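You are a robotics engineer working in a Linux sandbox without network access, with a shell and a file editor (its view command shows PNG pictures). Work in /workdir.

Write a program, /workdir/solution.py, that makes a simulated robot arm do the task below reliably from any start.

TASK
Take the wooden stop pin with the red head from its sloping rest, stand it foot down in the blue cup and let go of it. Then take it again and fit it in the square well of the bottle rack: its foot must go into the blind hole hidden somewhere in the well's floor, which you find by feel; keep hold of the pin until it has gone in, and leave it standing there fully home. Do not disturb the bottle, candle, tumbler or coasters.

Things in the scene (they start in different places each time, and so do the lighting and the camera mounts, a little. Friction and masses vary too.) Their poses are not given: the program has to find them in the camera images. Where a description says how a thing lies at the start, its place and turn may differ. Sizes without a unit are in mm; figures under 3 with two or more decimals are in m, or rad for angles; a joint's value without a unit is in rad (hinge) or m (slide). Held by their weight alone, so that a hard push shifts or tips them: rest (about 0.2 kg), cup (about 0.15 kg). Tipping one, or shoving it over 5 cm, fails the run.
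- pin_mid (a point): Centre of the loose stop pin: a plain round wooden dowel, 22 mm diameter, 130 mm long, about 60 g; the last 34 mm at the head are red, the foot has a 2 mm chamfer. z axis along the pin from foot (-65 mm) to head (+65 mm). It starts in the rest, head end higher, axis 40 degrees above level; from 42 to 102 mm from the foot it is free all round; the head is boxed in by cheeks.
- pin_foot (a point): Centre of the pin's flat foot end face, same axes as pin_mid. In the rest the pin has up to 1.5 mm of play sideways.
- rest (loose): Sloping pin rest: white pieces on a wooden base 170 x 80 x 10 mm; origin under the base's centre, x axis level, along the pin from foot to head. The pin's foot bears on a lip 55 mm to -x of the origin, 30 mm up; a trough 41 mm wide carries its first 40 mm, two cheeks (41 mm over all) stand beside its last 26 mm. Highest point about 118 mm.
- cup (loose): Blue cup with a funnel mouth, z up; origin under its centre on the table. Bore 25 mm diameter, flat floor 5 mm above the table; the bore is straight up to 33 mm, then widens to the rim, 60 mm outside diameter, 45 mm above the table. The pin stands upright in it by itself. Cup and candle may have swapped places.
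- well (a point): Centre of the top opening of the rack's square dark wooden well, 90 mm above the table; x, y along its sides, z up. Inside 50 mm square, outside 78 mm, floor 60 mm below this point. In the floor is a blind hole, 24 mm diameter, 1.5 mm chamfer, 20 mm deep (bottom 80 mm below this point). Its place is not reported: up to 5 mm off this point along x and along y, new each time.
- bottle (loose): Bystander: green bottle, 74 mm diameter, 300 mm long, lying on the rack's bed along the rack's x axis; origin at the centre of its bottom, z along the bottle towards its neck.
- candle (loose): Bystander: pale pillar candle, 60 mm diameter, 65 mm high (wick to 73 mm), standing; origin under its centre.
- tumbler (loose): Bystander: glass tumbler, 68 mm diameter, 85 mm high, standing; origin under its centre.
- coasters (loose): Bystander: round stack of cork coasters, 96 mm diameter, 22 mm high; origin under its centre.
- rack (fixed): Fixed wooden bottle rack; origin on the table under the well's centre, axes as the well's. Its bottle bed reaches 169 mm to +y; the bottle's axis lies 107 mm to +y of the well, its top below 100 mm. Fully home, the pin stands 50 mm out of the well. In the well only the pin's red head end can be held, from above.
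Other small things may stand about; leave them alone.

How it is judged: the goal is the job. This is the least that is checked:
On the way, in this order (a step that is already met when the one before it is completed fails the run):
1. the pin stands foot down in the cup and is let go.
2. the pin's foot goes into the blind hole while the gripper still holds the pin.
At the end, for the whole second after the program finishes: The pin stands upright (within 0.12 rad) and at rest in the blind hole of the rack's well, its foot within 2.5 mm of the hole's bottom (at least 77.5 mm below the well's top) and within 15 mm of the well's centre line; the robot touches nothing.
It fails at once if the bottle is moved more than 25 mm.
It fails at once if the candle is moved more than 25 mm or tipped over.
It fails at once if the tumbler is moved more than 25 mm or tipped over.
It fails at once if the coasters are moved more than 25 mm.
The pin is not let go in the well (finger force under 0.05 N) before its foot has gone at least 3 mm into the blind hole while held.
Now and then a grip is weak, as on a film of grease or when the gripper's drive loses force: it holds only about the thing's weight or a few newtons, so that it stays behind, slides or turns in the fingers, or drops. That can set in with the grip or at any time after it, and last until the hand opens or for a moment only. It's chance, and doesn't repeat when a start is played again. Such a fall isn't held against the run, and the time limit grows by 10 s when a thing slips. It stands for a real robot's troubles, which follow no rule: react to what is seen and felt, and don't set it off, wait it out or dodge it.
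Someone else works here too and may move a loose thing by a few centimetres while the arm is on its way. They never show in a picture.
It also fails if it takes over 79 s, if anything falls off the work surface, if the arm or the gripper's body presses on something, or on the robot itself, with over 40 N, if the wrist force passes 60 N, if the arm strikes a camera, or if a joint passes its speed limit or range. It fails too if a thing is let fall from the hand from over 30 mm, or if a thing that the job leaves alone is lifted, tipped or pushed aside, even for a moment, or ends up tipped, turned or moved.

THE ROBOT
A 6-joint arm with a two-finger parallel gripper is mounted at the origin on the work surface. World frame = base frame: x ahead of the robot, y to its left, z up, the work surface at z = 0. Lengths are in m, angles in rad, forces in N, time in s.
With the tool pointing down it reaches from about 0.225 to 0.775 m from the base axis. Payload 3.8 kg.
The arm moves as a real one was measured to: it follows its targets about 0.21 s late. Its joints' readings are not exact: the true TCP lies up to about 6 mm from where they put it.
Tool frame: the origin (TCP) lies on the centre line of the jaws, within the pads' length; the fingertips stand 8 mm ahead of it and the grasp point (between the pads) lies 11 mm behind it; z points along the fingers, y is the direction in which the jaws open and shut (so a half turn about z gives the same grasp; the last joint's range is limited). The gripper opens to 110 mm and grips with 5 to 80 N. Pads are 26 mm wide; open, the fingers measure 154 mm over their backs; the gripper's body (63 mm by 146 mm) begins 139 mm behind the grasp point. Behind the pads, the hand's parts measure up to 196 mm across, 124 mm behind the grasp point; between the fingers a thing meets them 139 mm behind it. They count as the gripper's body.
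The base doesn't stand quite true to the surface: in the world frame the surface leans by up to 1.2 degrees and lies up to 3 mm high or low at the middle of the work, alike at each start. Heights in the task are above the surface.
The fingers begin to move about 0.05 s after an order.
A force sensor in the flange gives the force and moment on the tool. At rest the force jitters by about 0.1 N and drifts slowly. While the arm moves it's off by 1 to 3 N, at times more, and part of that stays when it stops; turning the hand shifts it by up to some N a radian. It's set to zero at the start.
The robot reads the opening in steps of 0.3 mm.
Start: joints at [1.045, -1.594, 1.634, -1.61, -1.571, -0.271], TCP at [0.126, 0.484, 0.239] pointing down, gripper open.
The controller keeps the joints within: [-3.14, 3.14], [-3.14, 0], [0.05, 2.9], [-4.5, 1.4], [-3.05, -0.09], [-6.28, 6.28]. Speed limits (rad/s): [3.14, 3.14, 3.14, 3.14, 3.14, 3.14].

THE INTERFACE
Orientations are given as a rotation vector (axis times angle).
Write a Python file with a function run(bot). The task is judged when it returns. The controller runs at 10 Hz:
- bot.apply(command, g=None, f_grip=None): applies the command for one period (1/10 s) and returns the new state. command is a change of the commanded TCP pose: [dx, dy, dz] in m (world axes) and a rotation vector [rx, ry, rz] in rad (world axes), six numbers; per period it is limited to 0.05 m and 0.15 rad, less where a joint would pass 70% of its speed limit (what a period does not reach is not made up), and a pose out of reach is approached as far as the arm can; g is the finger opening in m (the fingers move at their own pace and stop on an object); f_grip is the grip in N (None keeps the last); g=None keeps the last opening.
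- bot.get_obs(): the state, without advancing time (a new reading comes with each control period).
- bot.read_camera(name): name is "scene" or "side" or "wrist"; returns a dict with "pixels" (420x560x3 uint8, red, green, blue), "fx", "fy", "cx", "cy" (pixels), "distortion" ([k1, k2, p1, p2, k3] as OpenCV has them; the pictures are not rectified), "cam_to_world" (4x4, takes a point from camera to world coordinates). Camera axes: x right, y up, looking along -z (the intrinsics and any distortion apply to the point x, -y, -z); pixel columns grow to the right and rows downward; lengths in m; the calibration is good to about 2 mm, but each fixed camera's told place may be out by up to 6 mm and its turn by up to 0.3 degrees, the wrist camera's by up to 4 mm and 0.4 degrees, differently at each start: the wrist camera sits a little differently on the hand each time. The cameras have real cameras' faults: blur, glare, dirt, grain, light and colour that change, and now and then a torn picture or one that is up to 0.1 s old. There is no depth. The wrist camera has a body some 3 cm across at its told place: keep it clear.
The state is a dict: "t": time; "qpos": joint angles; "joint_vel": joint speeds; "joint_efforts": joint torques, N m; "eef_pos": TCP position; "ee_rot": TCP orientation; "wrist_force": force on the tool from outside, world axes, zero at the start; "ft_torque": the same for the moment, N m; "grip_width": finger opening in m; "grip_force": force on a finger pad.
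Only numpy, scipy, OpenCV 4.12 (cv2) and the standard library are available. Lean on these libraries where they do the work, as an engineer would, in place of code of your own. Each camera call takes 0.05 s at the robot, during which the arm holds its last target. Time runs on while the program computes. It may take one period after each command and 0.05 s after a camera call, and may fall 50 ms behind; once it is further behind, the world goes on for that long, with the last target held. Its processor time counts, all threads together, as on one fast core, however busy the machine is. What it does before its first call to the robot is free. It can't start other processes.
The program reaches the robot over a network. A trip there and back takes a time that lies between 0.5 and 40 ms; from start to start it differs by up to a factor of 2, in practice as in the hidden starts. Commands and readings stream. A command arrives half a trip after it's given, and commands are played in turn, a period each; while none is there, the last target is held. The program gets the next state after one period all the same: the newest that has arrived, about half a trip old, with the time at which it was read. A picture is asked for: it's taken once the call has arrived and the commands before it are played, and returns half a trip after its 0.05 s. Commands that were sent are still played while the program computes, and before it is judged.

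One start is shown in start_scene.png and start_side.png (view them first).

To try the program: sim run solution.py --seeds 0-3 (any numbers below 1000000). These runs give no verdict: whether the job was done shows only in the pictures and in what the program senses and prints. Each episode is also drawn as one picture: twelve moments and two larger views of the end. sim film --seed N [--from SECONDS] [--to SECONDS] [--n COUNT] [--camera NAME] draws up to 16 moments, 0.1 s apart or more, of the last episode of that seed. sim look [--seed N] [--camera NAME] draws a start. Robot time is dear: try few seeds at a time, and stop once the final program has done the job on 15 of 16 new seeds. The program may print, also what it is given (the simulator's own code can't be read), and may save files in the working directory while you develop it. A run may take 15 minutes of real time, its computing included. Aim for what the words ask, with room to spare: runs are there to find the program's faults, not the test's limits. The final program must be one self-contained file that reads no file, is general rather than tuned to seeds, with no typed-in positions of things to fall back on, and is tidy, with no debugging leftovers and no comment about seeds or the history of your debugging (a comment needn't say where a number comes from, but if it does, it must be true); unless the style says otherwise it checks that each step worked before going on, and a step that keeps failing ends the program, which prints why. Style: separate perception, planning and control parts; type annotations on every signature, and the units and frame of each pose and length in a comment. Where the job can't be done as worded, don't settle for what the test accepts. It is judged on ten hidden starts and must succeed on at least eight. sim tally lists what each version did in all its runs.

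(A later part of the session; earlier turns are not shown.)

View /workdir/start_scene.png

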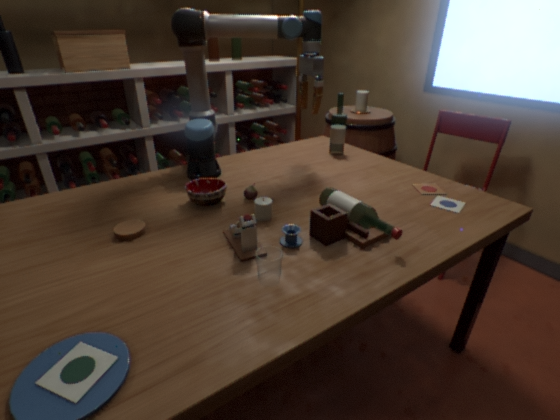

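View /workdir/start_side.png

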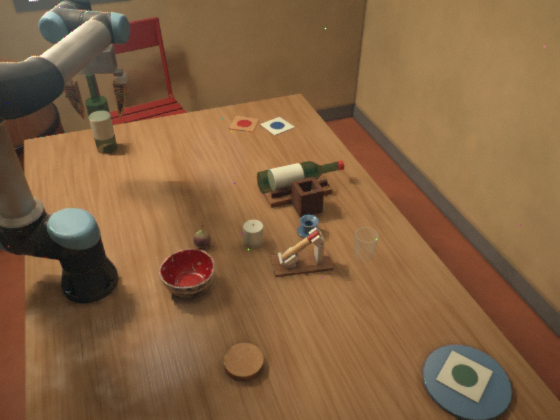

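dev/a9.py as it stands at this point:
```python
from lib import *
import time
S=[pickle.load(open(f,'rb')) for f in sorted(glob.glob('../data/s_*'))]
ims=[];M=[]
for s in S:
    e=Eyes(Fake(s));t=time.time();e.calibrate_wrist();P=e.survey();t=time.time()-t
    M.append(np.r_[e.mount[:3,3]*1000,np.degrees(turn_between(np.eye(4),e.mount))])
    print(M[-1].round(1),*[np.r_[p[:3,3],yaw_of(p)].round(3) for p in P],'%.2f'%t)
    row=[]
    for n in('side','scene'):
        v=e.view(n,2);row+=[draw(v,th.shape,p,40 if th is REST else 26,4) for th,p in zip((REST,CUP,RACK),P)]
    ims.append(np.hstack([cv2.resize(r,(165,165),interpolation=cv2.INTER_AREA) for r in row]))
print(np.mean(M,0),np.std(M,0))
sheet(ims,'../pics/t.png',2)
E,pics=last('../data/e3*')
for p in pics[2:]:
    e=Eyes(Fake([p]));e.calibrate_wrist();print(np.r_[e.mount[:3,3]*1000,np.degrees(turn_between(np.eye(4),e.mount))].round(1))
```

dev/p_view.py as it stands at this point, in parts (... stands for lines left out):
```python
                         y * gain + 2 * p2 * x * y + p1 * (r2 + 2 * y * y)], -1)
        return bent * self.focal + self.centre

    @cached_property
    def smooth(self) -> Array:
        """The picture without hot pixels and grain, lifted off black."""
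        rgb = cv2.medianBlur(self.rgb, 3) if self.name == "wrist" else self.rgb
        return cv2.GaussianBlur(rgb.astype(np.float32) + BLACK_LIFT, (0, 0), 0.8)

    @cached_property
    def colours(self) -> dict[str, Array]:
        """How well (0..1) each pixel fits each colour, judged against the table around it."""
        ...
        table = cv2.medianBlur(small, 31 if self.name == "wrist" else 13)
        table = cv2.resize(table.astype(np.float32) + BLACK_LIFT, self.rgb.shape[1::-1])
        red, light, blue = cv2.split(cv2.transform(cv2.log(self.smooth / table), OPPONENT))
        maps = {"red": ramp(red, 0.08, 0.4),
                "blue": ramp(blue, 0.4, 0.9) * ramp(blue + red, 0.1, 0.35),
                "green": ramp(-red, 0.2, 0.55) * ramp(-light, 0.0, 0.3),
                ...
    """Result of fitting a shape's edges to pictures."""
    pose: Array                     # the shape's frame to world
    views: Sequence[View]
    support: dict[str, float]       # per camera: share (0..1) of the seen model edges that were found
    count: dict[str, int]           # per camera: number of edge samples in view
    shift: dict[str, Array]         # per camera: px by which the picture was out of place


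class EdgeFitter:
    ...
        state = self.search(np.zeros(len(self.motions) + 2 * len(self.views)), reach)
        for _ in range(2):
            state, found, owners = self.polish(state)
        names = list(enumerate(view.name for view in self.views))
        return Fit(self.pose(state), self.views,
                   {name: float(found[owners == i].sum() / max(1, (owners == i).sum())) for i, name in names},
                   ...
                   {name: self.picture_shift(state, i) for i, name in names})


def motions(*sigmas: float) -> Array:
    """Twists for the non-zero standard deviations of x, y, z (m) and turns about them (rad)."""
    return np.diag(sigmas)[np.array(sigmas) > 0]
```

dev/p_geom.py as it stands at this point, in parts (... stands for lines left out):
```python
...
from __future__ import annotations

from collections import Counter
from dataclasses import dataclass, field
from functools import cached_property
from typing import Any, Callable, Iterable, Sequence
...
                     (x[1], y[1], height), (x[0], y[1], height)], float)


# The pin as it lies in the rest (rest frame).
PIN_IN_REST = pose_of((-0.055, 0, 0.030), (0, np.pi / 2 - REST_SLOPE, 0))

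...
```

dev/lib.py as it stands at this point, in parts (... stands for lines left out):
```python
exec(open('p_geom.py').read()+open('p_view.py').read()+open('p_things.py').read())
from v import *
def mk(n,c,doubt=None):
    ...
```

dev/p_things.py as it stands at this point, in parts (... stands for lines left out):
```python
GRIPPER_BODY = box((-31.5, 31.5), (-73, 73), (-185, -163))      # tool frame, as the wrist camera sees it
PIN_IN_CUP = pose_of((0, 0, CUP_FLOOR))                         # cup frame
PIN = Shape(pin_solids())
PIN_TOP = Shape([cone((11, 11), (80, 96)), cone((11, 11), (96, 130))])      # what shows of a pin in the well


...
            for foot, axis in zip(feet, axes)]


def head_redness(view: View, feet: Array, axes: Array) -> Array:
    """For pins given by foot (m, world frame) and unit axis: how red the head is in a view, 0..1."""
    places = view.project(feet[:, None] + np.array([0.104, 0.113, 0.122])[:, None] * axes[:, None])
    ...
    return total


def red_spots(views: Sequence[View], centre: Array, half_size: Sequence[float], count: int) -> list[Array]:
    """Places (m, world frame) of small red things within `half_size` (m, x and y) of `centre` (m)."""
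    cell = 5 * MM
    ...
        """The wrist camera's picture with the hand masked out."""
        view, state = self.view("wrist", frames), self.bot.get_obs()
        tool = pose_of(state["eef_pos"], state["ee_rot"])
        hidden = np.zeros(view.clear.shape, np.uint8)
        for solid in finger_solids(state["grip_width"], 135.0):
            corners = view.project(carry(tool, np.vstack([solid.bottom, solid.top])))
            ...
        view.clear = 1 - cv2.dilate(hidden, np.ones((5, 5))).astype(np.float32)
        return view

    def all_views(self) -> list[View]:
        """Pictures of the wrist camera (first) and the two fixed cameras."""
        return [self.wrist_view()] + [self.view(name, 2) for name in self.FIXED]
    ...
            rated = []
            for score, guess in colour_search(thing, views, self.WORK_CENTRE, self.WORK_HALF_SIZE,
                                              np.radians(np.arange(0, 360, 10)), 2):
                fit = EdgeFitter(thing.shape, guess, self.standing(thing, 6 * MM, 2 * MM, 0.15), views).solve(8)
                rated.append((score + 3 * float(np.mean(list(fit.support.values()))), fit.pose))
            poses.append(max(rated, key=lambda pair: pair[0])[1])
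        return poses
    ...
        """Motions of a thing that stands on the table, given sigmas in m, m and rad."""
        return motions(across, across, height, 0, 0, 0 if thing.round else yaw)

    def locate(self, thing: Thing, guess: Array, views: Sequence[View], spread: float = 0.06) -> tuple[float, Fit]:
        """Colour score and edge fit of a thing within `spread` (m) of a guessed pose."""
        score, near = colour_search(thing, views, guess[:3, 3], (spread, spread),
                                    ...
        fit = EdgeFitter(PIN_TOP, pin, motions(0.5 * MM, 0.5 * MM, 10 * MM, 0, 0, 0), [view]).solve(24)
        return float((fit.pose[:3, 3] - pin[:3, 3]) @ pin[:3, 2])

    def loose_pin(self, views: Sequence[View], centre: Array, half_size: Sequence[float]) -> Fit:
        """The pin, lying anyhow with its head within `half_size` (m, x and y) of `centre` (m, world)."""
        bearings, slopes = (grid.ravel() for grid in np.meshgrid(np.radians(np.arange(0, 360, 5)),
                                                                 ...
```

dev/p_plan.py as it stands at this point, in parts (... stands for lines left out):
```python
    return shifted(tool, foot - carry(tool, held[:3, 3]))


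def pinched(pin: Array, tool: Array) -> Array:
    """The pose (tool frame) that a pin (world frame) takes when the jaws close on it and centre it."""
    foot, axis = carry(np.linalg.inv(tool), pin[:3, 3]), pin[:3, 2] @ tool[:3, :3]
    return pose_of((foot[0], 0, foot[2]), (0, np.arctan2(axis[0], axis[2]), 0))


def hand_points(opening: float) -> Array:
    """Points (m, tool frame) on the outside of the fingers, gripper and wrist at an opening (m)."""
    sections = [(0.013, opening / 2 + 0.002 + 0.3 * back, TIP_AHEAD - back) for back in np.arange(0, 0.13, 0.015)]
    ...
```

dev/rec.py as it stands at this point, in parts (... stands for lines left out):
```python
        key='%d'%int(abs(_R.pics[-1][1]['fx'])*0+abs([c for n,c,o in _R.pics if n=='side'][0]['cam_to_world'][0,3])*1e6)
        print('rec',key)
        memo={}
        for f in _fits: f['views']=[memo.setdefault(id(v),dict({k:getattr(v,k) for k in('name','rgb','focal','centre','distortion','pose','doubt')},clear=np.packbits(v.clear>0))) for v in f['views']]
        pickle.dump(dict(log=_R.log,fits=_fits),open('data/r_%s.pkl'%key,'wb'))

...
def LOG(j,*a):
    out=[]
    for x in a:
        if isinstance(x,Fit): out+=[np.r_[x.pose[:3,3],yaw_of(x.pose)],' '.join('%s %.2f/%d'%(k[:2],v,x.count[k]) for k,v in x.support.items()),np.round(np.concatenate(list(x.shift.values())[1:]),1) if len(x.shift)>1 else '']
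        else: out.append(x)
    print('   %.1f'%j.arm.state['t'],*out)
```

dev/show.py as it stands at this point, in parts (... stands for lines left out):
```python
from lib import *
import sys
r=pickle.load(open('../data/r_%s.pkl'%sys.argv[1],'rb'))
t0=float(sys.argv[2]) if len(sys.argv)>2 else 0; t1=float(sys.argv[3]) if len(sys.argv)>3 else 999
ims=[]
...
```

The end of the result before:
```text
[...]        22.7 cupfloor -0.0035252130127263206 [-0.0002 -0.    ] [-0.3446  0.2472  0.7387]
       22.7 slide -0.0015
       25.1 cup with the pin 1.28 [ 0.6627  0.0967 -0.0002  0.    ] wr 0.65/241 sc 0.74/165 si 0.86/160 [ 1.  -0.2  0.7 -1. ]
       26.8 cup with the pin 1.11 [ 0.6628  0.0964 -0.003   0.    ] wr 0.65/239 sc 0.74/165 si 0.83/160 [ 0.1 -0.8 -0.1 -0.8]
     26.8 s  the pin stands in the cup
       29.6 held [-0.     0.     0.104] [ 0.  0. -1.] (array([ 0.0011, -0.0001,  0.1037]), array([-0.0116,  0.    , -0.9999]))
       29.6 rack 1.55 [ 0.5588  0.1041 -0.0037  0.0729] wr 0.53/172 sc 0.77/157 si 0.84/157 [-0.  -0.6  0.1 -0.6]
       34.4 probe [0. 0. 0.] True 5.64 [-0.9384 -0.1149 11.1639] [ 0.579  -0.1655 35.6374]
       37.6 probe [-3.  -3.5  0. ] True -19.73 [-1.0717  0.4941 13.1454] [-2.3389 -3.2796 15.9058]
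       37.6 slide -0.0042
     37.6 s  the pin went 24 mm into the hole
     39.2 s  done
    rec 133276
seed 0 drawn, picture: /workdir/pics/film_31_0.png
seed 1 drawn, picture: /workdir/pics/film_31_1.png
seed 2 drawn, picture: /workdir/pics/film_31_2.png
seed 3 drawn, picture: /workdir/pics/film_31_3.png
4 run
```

```bash
cd /workdir/dev; python3 show.py 133276; cp ../pics/t.png ../pics/t2.png; python3 show.py 153732
```

View /workdir/pics/t2.png

View /workdir/pics/t.png

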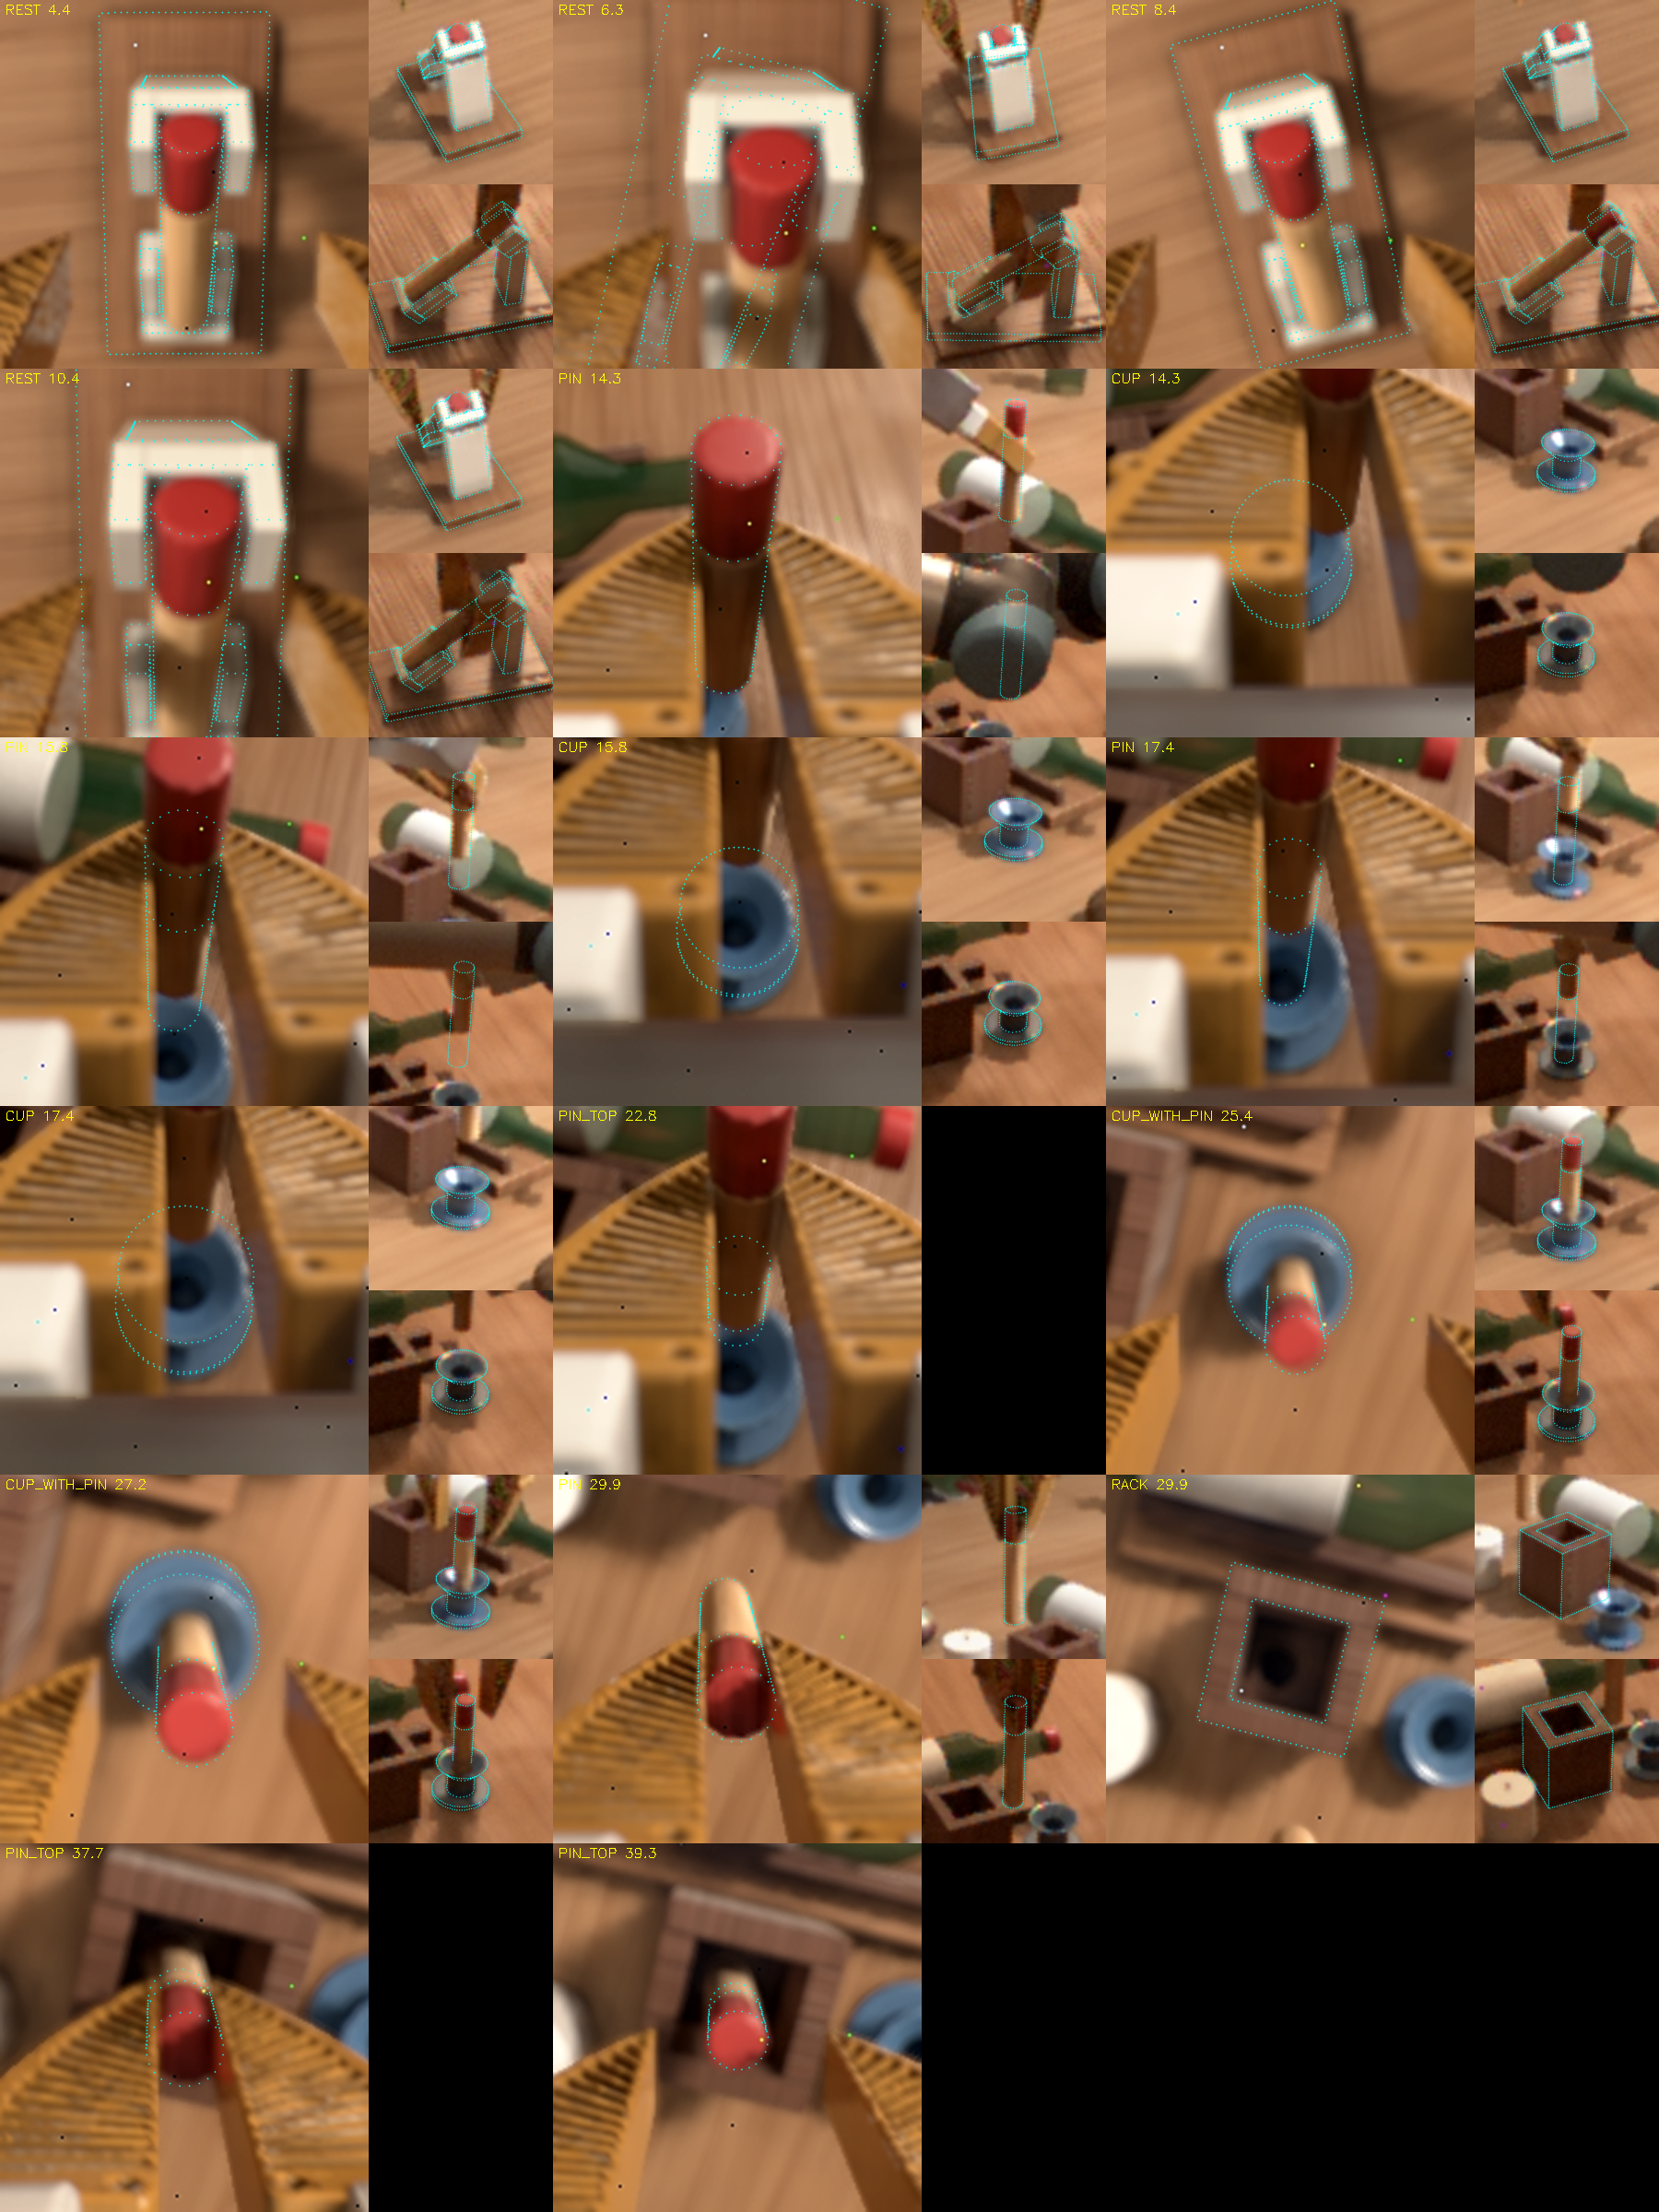

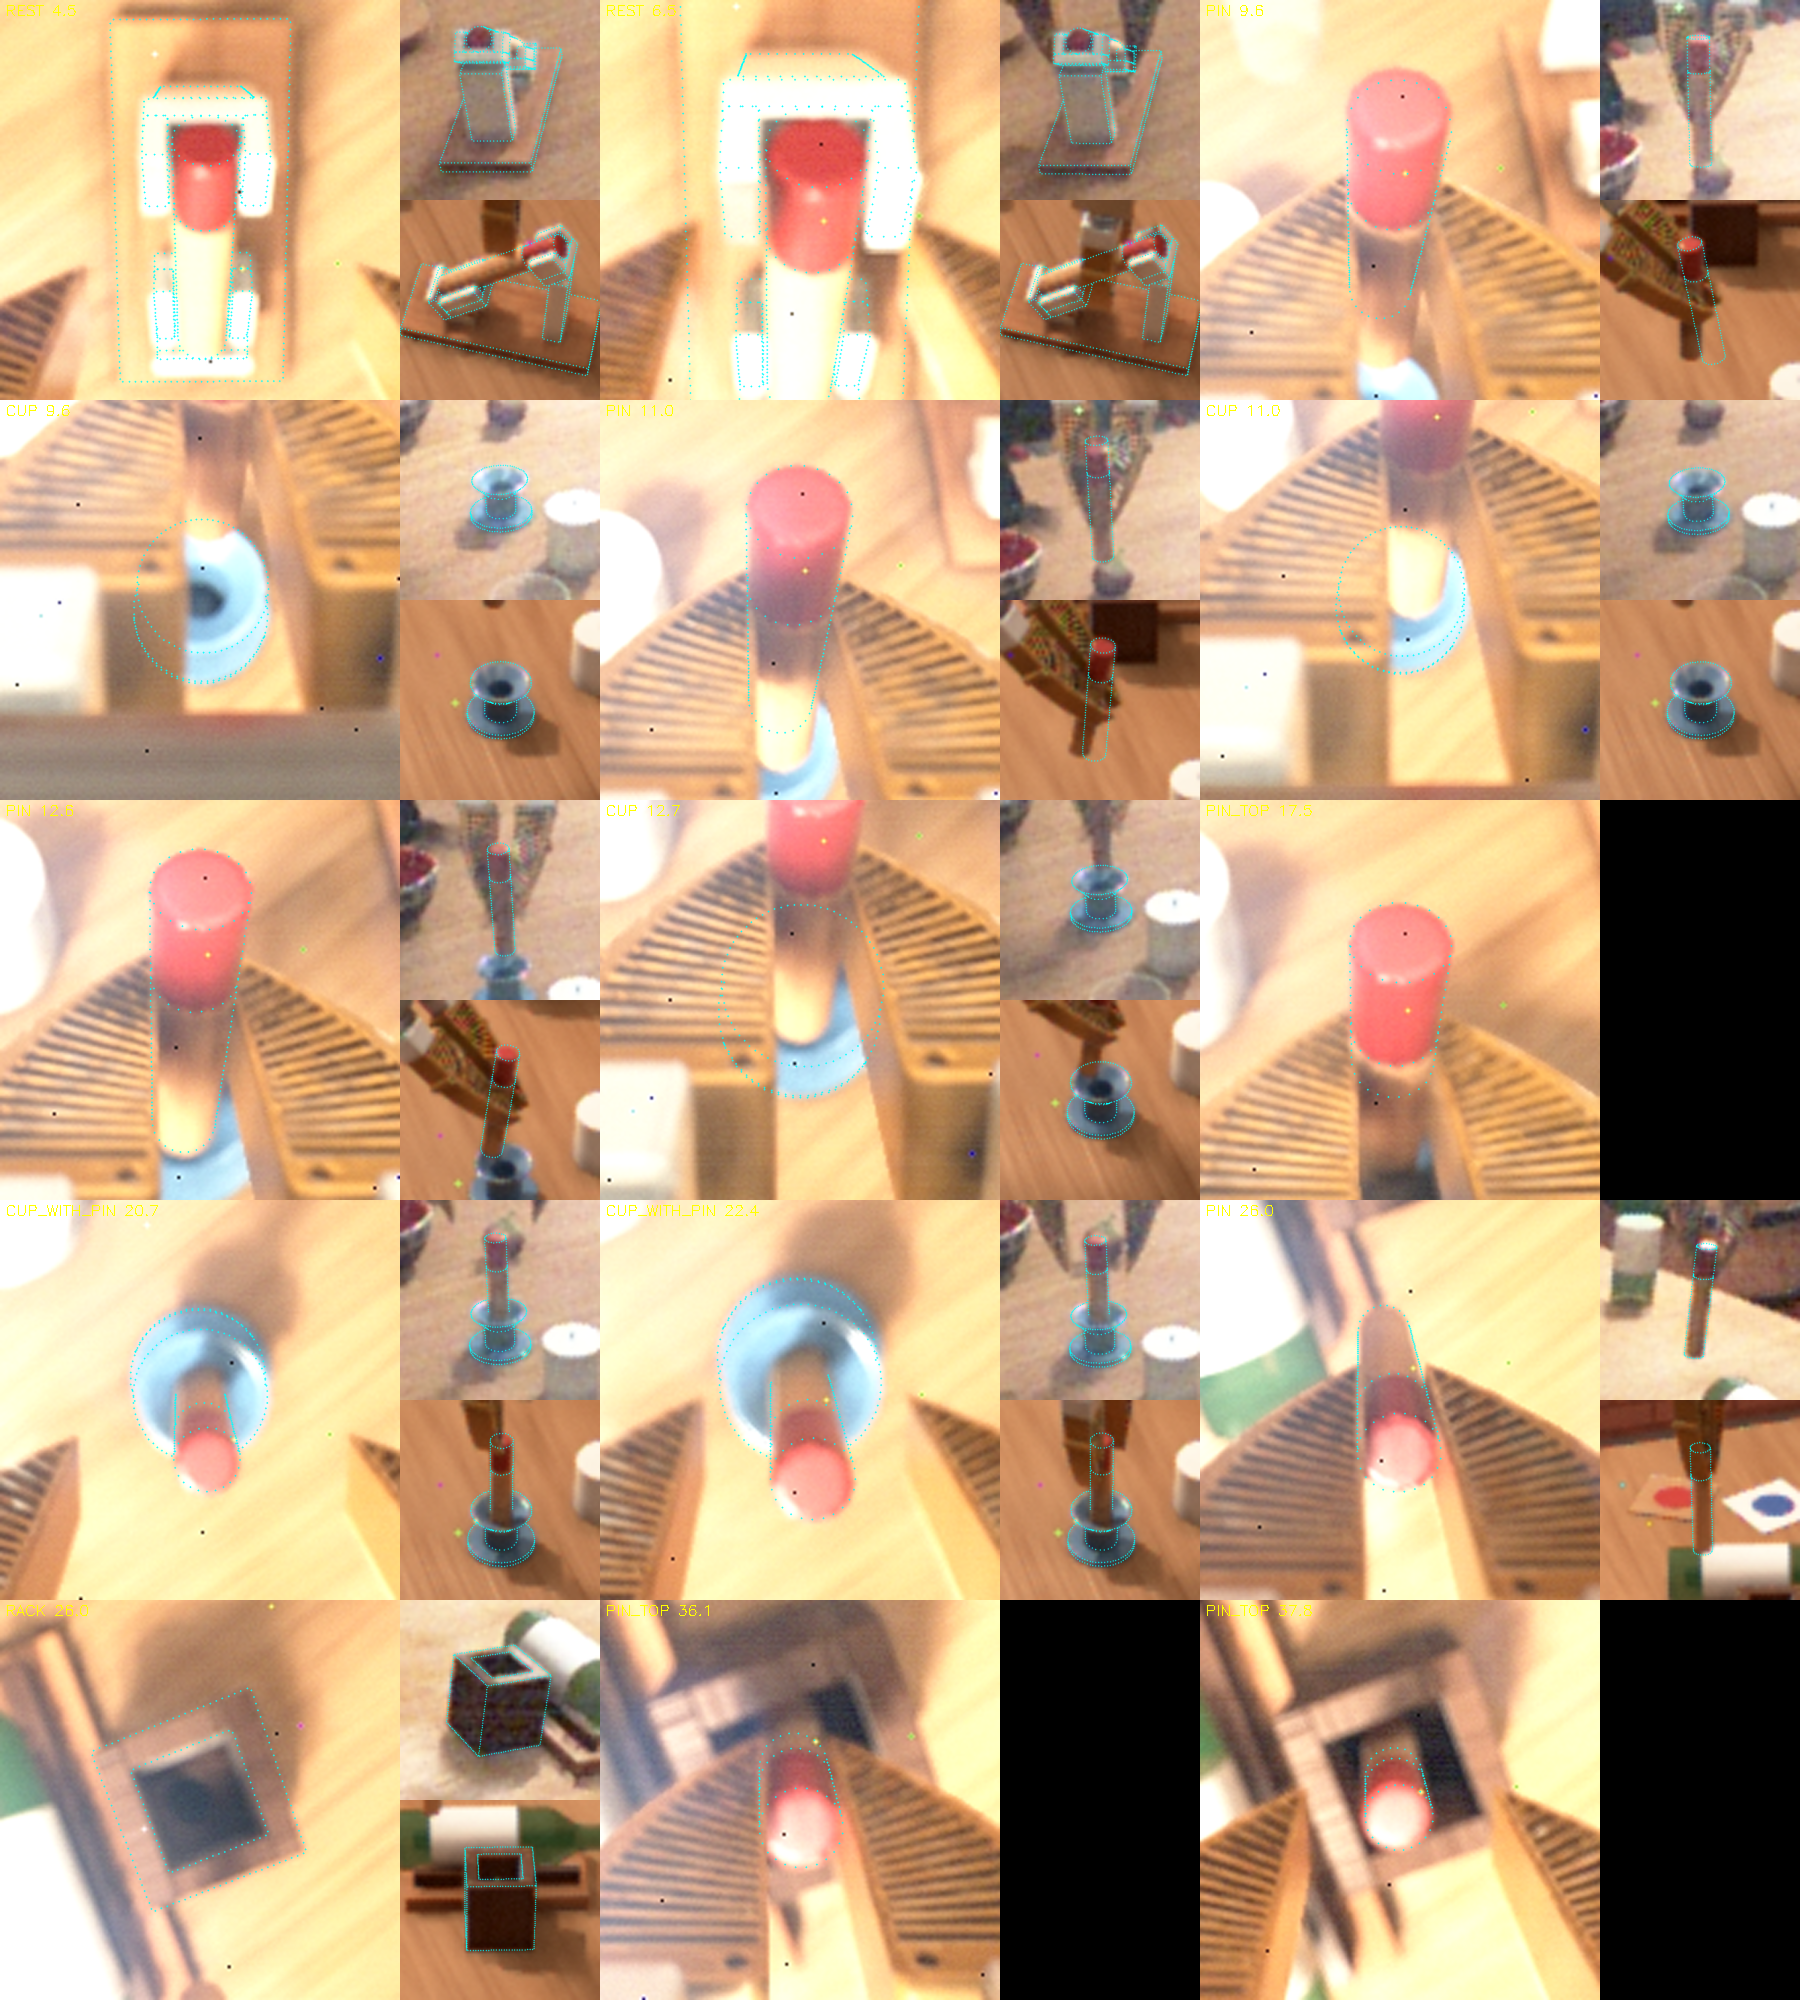

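```bash
cd /workdir/dev; python3 - <<'EOF'
s=open('p_view.py').read()
s=s.replace('''"red": ramp(red, 0.08, 0.4),''','''"red": ramp(red, 0.06, 0.35) * ramp(2 * red + blue, 0.1, 0.4),''')
s=s.replace('''    support: dict[str, float]       # per camera: share (0..1) of the seen model edges that were found
    count: dict[str, int]           # per camera: number of edge samples in view
    shift: dict[str, Array]         # per camera: px by which the picture was out of place
''','''    support: list[float]            # per view: share (0..1) of the model edges in sight that were found
    shifts: list[Array]             # per view: px by which the picture was out of place

    @property
    def merit(self) -> float:
        """Mean support (0..1); the wrist camera's close views count threefold."""
        return float(np.average(self.support, weights=[3 if view.name == "wrist" else 1 for view in self.views]))
''')
a=s.index('        names = list(enumerate');b=s.index('def motions')
s=s[:a]+'''        indices = range(len(self.views))
        return Fit(self.pose(state), self.views,
                   [float(found[owners == i].sum() / max(20, (owners == i).sum())) for i in indices],
                   [self.picture_shift(state, i) for i in indices])


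'''+s[b:]
s=s.replace('''    @cached_property
    def smooth(''','''    def without(self, solids: Sequence[Solid], pose: Array) -> View:
        """This view with what is covered by solids (given in the frame of `pose`) masked out too."""
        hidden = np.zeros(self.clear.shape, np.uint8)
        for solid in solids:
            corners = self.project(carry(pose, np.vstack([solid.bottom, solid.top])))
            cv2.fillConvexPoly(hidden, cv2.convexHull(np.round(corners).astype(np.int32)), 1)
        return replace(self, clear=self.clear * (1 - cv2.dilate(hidden, np.ones((5, 5)))))

    def unmasked(self) -> View:
        """This view with nothing masked out, for looking at what is between the fingers."""
        return replace(self, clear=np.ones_like(self.clear))

    @cached_property
    def smooth(''')
open('p_view.py','w').write(s)
s=open('p_geom.py').read()
s=s.replace("import dataclass, field","import dataclass, field, replace")
open('p_geom.py','w').write(s)

s=open('p_things.py').read()
a=s.index('def head_redness');b=s.index('def red_spots')
s=s[:a]+'''def pin_colours(view: View, feet: Array, axes: Array) -> tuple[Array, Array]:
    """For pins given by foot (m, world frame) and unit axis: redness (0..1) of the head, and next to it."""
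    to_eye = view.pose[:3, 3] - feet - 0.11 * axes
    end_on = (to_eye * axes).sum(1, keepdims=True)
    facing = to_eye - end_on * axes
    facing /= np.linalg.norm(facing, axis=1, keepdims=True) + 1e-9
    sideways, outline = np.cross(axes, facing), -np.sign(end_on) * facing
    # mm from the foot, towards the eye, sideways, and towards the outline of the head's end
    head = [(100, 11, 0, 0), (109, 11, 0, 0), (118, 11, 0, 0), (104, 8, 7, 0), (104, 8, -7, 0),
            (125, 8, 7, 0), (125, 8, -7, 0), (128, 0, 0, 7)]
    beside = [(89, 11, 0, 0), (78, 11, 0, 0), (40, 11, 0, 0), (135, 0, 0, 15), (142, 0, 0, 15), (113, 0, 19, 0), (113, 0, -19, 0)]
    points = feet[:, None] + np.array(head + beside) * MM @ np.stack([axes, facing, sideways, outline], 1)
    red = sample(view.colours["red"], view.project(points))
    return red[:, :len(head)].mean(1), red[:, len(head):].mean(1)


def rate_pins(views: Sequence[View], feet: Array, axes: Array) -> Array:
    """How well pins, given by foot (m, world frame) and unit axis, match the views; higher is better."""
    total = np.zeros(len(feet))
    for view in views:
        middles = feet[:, None] + np.array([0.006, 0.022, 0.038, 0.054, 0.070, 0.086])[:, None] * axes[:, None]
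        sideways = np.cross(axes, middles[:, 3] - view.pose[:3, 3])
        sideways *= PIN_RADIUS / (np.linalg.norm(sideways, axis=1, keepdims=True) + 1e-9)
        centres = view.project(middles)
        radius = view.project(middles + sideways[:, None]) - centres
        margin = (2.5 if view.name == "wrist" else 1.5) * radius / (np.linalg.norm(radius, axis=2, keepdims=True) + 1e-9)
        outline = 0.0
        for side in (1, -1):
            inner, outer = (centres + side * (radius + sign * margin) for sign in (-1, 1))
            ratio = (sample(view.smooth, inner) + 1) / (sample(view.smooth, outer) + 1)
            step = np.linalg.norm(cv2.transform(np.log(ratio), OPPONENT) * EdgeFitter.TONE_WEIGHT, axis=2)
            outline += (step / (step + 0.1) * sample(view.clear, outer)).mean(1) / 2
        head, beside = pin_colours(view, feet, axes)
        total += (2 if view.name == "wrist" else 1) * (head - 1.5 * beside + 2 * outline)
    return total


'''+s[b:]
a=s.index('        hidden = np.zeros(view.clear');b=s.index('    def all_views')
s=s[:a]+'''        view.clear[int(view.project(carry(tool, GRIPPER_BODY.top))[:, 1].min()) - 6:] = 0
        return view.without(finger_solids(state["grip_width"], 135.0), tool)

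'''+s[b:]
s=s.replace('''self.standing(thing, 6 * MM, 2 * MM, 0.15), views).solve(8)
                rated.append((score + 3 * float(np.mean(list(fit.support.values()))), fit.pose))''','''self.standing(thing, 10 * MM, 2 * MM, 0.15), views).solve(12)
                rated.append((score + 3 * fit.merit, fit.pose))''')
a=s.index('    def locate(');b=s.index('    def loose_pin')
s=s[:a]+'''    def refine(self, thing: Thing, guess: Array, views: Sequence[View]) -> Fit:
        """Edge fit of a thing whose pose is known to within some 8 mm."""
        return EdgeFitter(thing.shape, guess, self.standing(thing, 4 * MM, 3 * MM, 0.08), views).solve(14)

    def locate(self, thing: Thing, guess: Array, views: Sequence[View]) -> Fit:
        """Edge fit of a thing that is at a guessed pose, or has been moved by up to 7 cm."""
        yaws = yaw_of(guess) + np.radians(np.arange(-30, 31, 6))
        coloured = colour_search(thing, views, guess[:3, 3], (0.07, 0.07), yaws)[0][1]
        return max((self.refine(thing, start, views) for start in (guess, coloured)), key=lambda fit: fit.merit)

    def align_fixed(self, fit: Fit) -> None:
        """Adopt the picture shifts of a fit that the wrist camera has anchored."""
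        for view, support, shift in zip(fit.views, fit.support, fit.shifts):
            if view.name in self.FIXED and support > 0.3:
                self.shift[view.name] = self.shift[view.name] + shift
                self.doubt[view.name] = 1.0

    @staticmethod
    def redness(view: View, pin: Array) -> float:
        """How much redder (up to 1) than its surroundings the head of a pin at a pose is in a view."""
        head, beside = pin_colours(view.unmasked(), pin[None, :3, 3], pin[None, :3, 2])
        return float(head[0] - beside[0])

    def pin_in_hand(self, held: Array, tool: Array, views: Sequence[View]) -> Array | None:
        """The pin's pose (tool frame), which was `held` and may have slid or turned; None if not seen."""
        views, pin = [view.unmasked() for view in views], tool @ held
        hold = float(carry(np.linalg.inv(held), (0, 0, -PAD_BACK))[2])      # m from the foot

        def fitted(guess: Array, looseness: float) -> tuple[float, Array]:
            freedom = looseness * motions(1.5 * MM, 0.3 * MM, 1.5 * MM, 0, 0.015, 0)
            fit = EdgeFitter(PIN, guess, freedom, views, hold * UP).solve(6 + 4 * looseness)
            return fit.merit + 0.5 * self.redness(views[0], fit.pose), fit.pose

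        slides, turns = (grid.ravel() for grid in np.meshgrid(np.arange(-0.06, 0.0401, 0.0025), np.arange(-1.2, 0.91, 0.05)))
        axes = np.column_stack([np.sin(turns), 0 * turns, np.cos(turns)])
        feet = carry(pin, hold * UP + (slides - hold)[:, None] * axes)
        best = np.argmax(rate_pins(views, feet, axes @ pin[:3, :3].T) - 5 * np.abs(slides) - 0.5 * np.abs(turns))
        slipped = pin @ pose_of(hold * UP, (0, turns[best], 0)) @ pose_of((slides[best] - hold) * UP)
        (still_score, still), (slipped_score, slipped) = fitted(pin, 1.0), fitted(slipped, 2.5)
        pin = slipped if slipped_score > still_score + 0.12 else still
        self.last=(still_score,slipped_score,slides[best],turns[best],self.redness(views[0], pin)) #DEV
        return pinched(pin, tool) if self.redness(views[0], pin) > 0.2 else None

    def pin_slide(self, held: Array, tool: Array) -> float:
        """How far (m) the pin, last seen at `held` (tool frame), has slid towards its head."""
        view, pin = self.wrist_view().unmasked(), tool @ held
        slides = np.arange(-0.02, 0.03, MM)
        head, beside = pin_colours(view, carry(pin, np.outer(slides, UP)), np.tile(pin[:3, 2], (len(slides), 1)))
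        guess = pin @ pose_of(slides[np.argmax(head - beside - 10 * np.abs(slides))] * UP)
        fit = EdgeFitter(PIN_TOP, guess, motions(0.7 * MM, 0.5 * MM, 5 * MM, 0, 0, 0), [view]).solve(14)
        return float((fit.pose[:3, 3] - pin[:3, 3]) @ pin[:3, 2])

'''+s[b:]
s=s.replace("PIN_TOP = Shape([cone((11, 11), (80, 96)), cone((11, 11), (96, 130))])      # what shows of a pin in the well","PIN_HEAD = Shape(pin_solids()[1:])").replace("PIN_TOP","PIN_HEAD")
p=open('p_plan.py').read()
a=p.index('def pinched');b=p.index('def hand_points')
g=open('p_geom.py').read()
g=g.replace('''# The pin as it lies in the rest''',p[a:b]+'''# The pin as it lies in the rest''')
open('p_geom.py','w').write(g);open('p_plan.py','w').write(p[:a]+p[b:])
open('p_things.py','w').write(s)
s=open('rec.py').read()
s=s.replace("' '.join('%s %.2f/%d'%(k[:2],v,x.count[k]) for k,v in x.support.items()),np.round(np.concatenate(list(x.shift.values())[1:]),1) if len(x.shift)>1 else '']","np.round(x.support,2),np.round(np.concatenate(x.shifts[-2:]),1)]")
s=s.replace("memo.setdefault(id(v),dict({k:getattr(v,k) for k in('name','rgb','focal','centre','distortion','pose','doubt')},clear=np.packbits(v.clear>0)))","memo.setdefault(id(v),dict({k:getattr(v,k) for k in('name','rgb','focal','centre','distortion','pose','doubt')},clear=np.packbits(v.clear>0)))")
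open('rec.py','w').write(s)
EOF
cat > a11.py <<'EOF'
from lib import *
import sys
rng=np.random.default_rng(0)
for key in sys.argv[1:]:
  r=pickle.load(open('../data/r_%s.pkl'%key,'rb'));e=Eyes(None);seen=set()
  for f in r['fits']:
    if f['name']!='PIN' or f['t'] in seen or f['obs']['grip_width']>.03: continue
    seen.add(f['t'])
    tool=tcp(f['obs']);V=[unpack(v) for v in f['views']]
    side=abs(tool[2,2])<.9
    held=pose_of((.0552,0,.0353),(0,np.arctan2(-.766,-.6428),0)) if side else pose_of((0,0,.104),(0,np.pi,0))
    h=e.pin_in_hand(held,tool,V);print(key,'%.1f'%f['t'],side,None if h is None else ((h-held)[:3,3]*1000).round(1),round(angle_between(h[:3,2],held[:3,2]),3) if h is not None else 0,np.round(e.last,2))
    if h is None: continue
    hold=.072 if side else .115
    out=[]
    for sl,tu in [(.006,0),(.012,0),(-.012,0),(.03,0),(0,.15),(0,-.15),(0,.4),(.02,.3),(-.01,-.3)]:
        g=h@pose_of(hold*UP,(0,tu,0))@pose_of((sl-hold)*UP)
        k=e.pin_in_hand(g,tool,V);out.append('None' if k is None else '%.0f/%.2f'%(norm((k-h)[:3,3])*1000,angle_between(k[:3,2],h[:3,2])))
    print('      ',*out)
EOF
python3 a11.py 133276 153732 152859; sed -i 's/for n in(.side.,.scene.):/for n in ("side","scene"):/' a9.py;  python3 a9.py | head -25 | cut -c30-
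```

```text
133276 14.3 True [1.3 0.  2.7] 0.004 [ 1.01  1.05 -0.    0.05  0.98]
       4/0.01 5/0.01 5/0.01 5/0.02 5/0.02 9/0.09 5/0.01 5/0.01 5/0.01
133276 15.8 True [1.  0.  2.3] 0.005 [ 0.94  1.01  0.   -0.1   0.93]
       3/0.01 6/0.05 10/0.01 7/0.06 12/0.14 12/0.12 7/0.06 7/0.05 8/0.07
133276 17.4 True [1.4 0.  2.8] 0.003 [ 0.95  1.    0.   -0.1   0.93]
       2/0.00 9/0.08 9/0.02 8/0.08 13/0.14 13/0.13 11/0.11 9/0.09 14/0.15
133276 29.9 False [ 1.2  0.  -0.5] 0.019 [1.03 1.03 0.01 0.   0.63]
       4/0.01 13/0.01 10/0.01 29/0.00 13/0.13 2/0.01 2/0.01 2/0.01 2/0.01
153732 9.6 True [ 1.2  0.  -1.3] 0.008 [ 1.01  1.02  0.   -0.05  0.91]
       3/0.01 6/0.02 2/0.01 2/0.01 8/0.08 2/0.01 2/0.01 2/0.01 2/0.01
153732 11.0 True [ 2.4  0.  -2.5] 0.007 [0.83 0.76 0.01 0.05 0.6 ]
       3/0.01 12/0.00 9/0.01 10/0.03 7/0.08 11/0.11 9/0.01 9/0.01 9/0.01
153732 12.6 True [ 2.  0. -1.] 0.0 [ 1.04  1.03  0.01 -0.05  0.91]
       2/0.01 1/0.01 1/0.01 1/0.01 1/0.00 1/0.00 1/0.01 1/0.01 1/0.00
153732 26.0 False [ 1.1  0.  -0.6] 0.007 [ 0.87  0.86  0.01 -0.05  0.5 ]
       5/0.00 10/0.01 8/0.01 3/0.01 3/0.02 10/0.11 2/0.00 3/0.02 2/0.00
152859 9.7 True [1. 0. 0.] 0.002 [1.01 1.02 0.   0.   0.96]
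       2/0.01 2/0.01 0/0.00 0/0.00 6/0.07 10/0.10 0/0.00 0/0.00 1/0.00
152859 11.4 True [1.2 0.  0. ] 0.003 [1.03 1.04 0.   0.   0.89]
       2/0.00 0/0.00 0/0.00 0/0.00 0/0.00 10/0.10 1/0.00 0/0.00 0/0.00
152859 24.0 False [ 1.7  0.  -0.2] 0.007 [ 0.63  0.63  0.01 -0.05  0.27]
       5/0.01 10/0.01 10/0.01 30/0.01 8/0.08 11/0.12 48/0.41 None 2/0.00
152859 24.9 False [ 1.1  0.  -0.6] 0.005 [ 0.64  0.65  0.01 -0.05  0.25]
       6/0.00 10/0.01 3/0.00 30/0.00 9/0.09 4/0.00 48/0.41 None 3/0.00
3] [ 0.573 -0.296  0.002 -0.586] [ 0.508 -0.063  0.     0.   ] [ 0.659  0.272  0.001 -0.287] 0.64
1] [ 0.588 -0.258  0.003 -0.055] [0.684 0.08  0.001 0.   ] [ 0.621  0.205 -0.    -0.271] 0.57
1] [ 0.558 -0.315  0.001 -0.081] [ 0.571 -0.035 -0.     0.   ] [ 0.636  0.233 -0.     0.311] 0.58
2] [ 0.568 -0.253  0.001 -0.088] [ 0.678  0.071 -0.     0.   ] [ 0.561  0.097 -0.     0.087] 0.55
2] [ 0.565 -0.278  0.001 -0.003] [ 0.477 -0.114  0.     0.   ] [ 0.651  0.114  0.    -0.238] 0.49
1] [ 0.513 -0.156  0.002  0.223] [0.56  0.009 0.    0.   ] [ 0.489  0.258 -0.    -0.112] 0.48
1] [ 0.621 -0.231  0.002  0.286] [ 0.577 -0.082  0.     0.   ] [ 0.524  0.133  0.    -0.053] 0.47
1] [ 0.452 -0.254  0.001 -0.465] [ 0.584 -0.074  0.     0.   ] [ 0.653  0.22   0.    -0.153] 0.46
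1] [ 0.516 -0.181  0.001 -0.196] [ 0.617 -0.093 -0.001  0.   ] [ 0.429  0.317 -0.001  0.219] 0.47
1] [ 0.465 -0.345  0.001 -0.246] [ 0.605 -0.105  0.     0.   ] [ 0.55   0.206 -0.     0.2  ] 0.47
 ] [ 0.513 -0.295  0.002 -0.413] [0.419 0.112 0.    0.   ] [ 0.503  0.277  0.    -0.269] 0.49
2] [ 0.487 -0.3    0.001 -0.241] [ 0.567 -0.064 -0.     0.   ] [ 0.562  0.215 -0.    -0.206] 0.49
 ] [ 0.493 -0.239  0.001 -0.073] [ 0.459  0.092 -0.     0.   ] [ 0.599  0.174 -0.    -0.28 ] 0.52
 ] [ 0.561 -0.32   0.002 -0.305] [ 0.47  -0.103 -0.     0.   ] [ 0.433  0.242 -0.    -0.181] 0.48
 ] [ 0.53  -0.183  0.001 -0.019] [ 0.583 -0.055  0.     0.   ] [0.621 0.126 0.    0.252] 0.49
1] [ 0.513 -0.124  0.    -0.137] [ 0.559  0.041 -0.     0.   ] [ 0.641  0.226 -0.    -0.151] 0.51
1] [ 0.618 -0.083  0.001  0.245] [ 0.446 -0.059 -0.     0.   ] [ 0.53   0.077 -0.    -0.076] 0.51
1] [ 0.489 -0.152  0.001  0.249] [ 0.433 -0.056 -0.     0.   ] [ 0.45   0.129 -0.    -0.263] 0.49
 ] [ 0.525 -0.252  0.001  0.162] [ 0.452 -0.127  0.     0.   ] [ 0.588  0.195  0.    -0.1  ] 0.49
2] [ 0.626 -0.226  0.002  0.04 ] [ 0.577 -0.015 -0.001  0.   ] [ 0.617  0.217 -0.    -0.273] 0.50
1] [ 0.607 -0.182  0.001 -0.304] [ 0.421 -0.04   0.     0.   ] [ 0.457  0.235 -0.     0.04 ] 0.51
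 ] [ 0.527 -0.223  0.001 -0.53 ] [ 0.525  0.047 -0.     0.   ] [ 0.498  0.222  0.    -0.24 ] 0.51
1] [ 0.532 -0.343  0.002 -0.551] [0.576 0.037 0.    0.   ] [0.552 0.204 0.    0.112] 0.52
1] [ 0.469 -0.302  0.    -0.371] [ 0.691 -0.005 -0.     0.   ] [ 0.472  0.307 -0.001 -0.238] 0.55
215  0.0089 -0.0338] [1.3656 1.2965 1.3041 0.114  0.0933 0.122 ]
```

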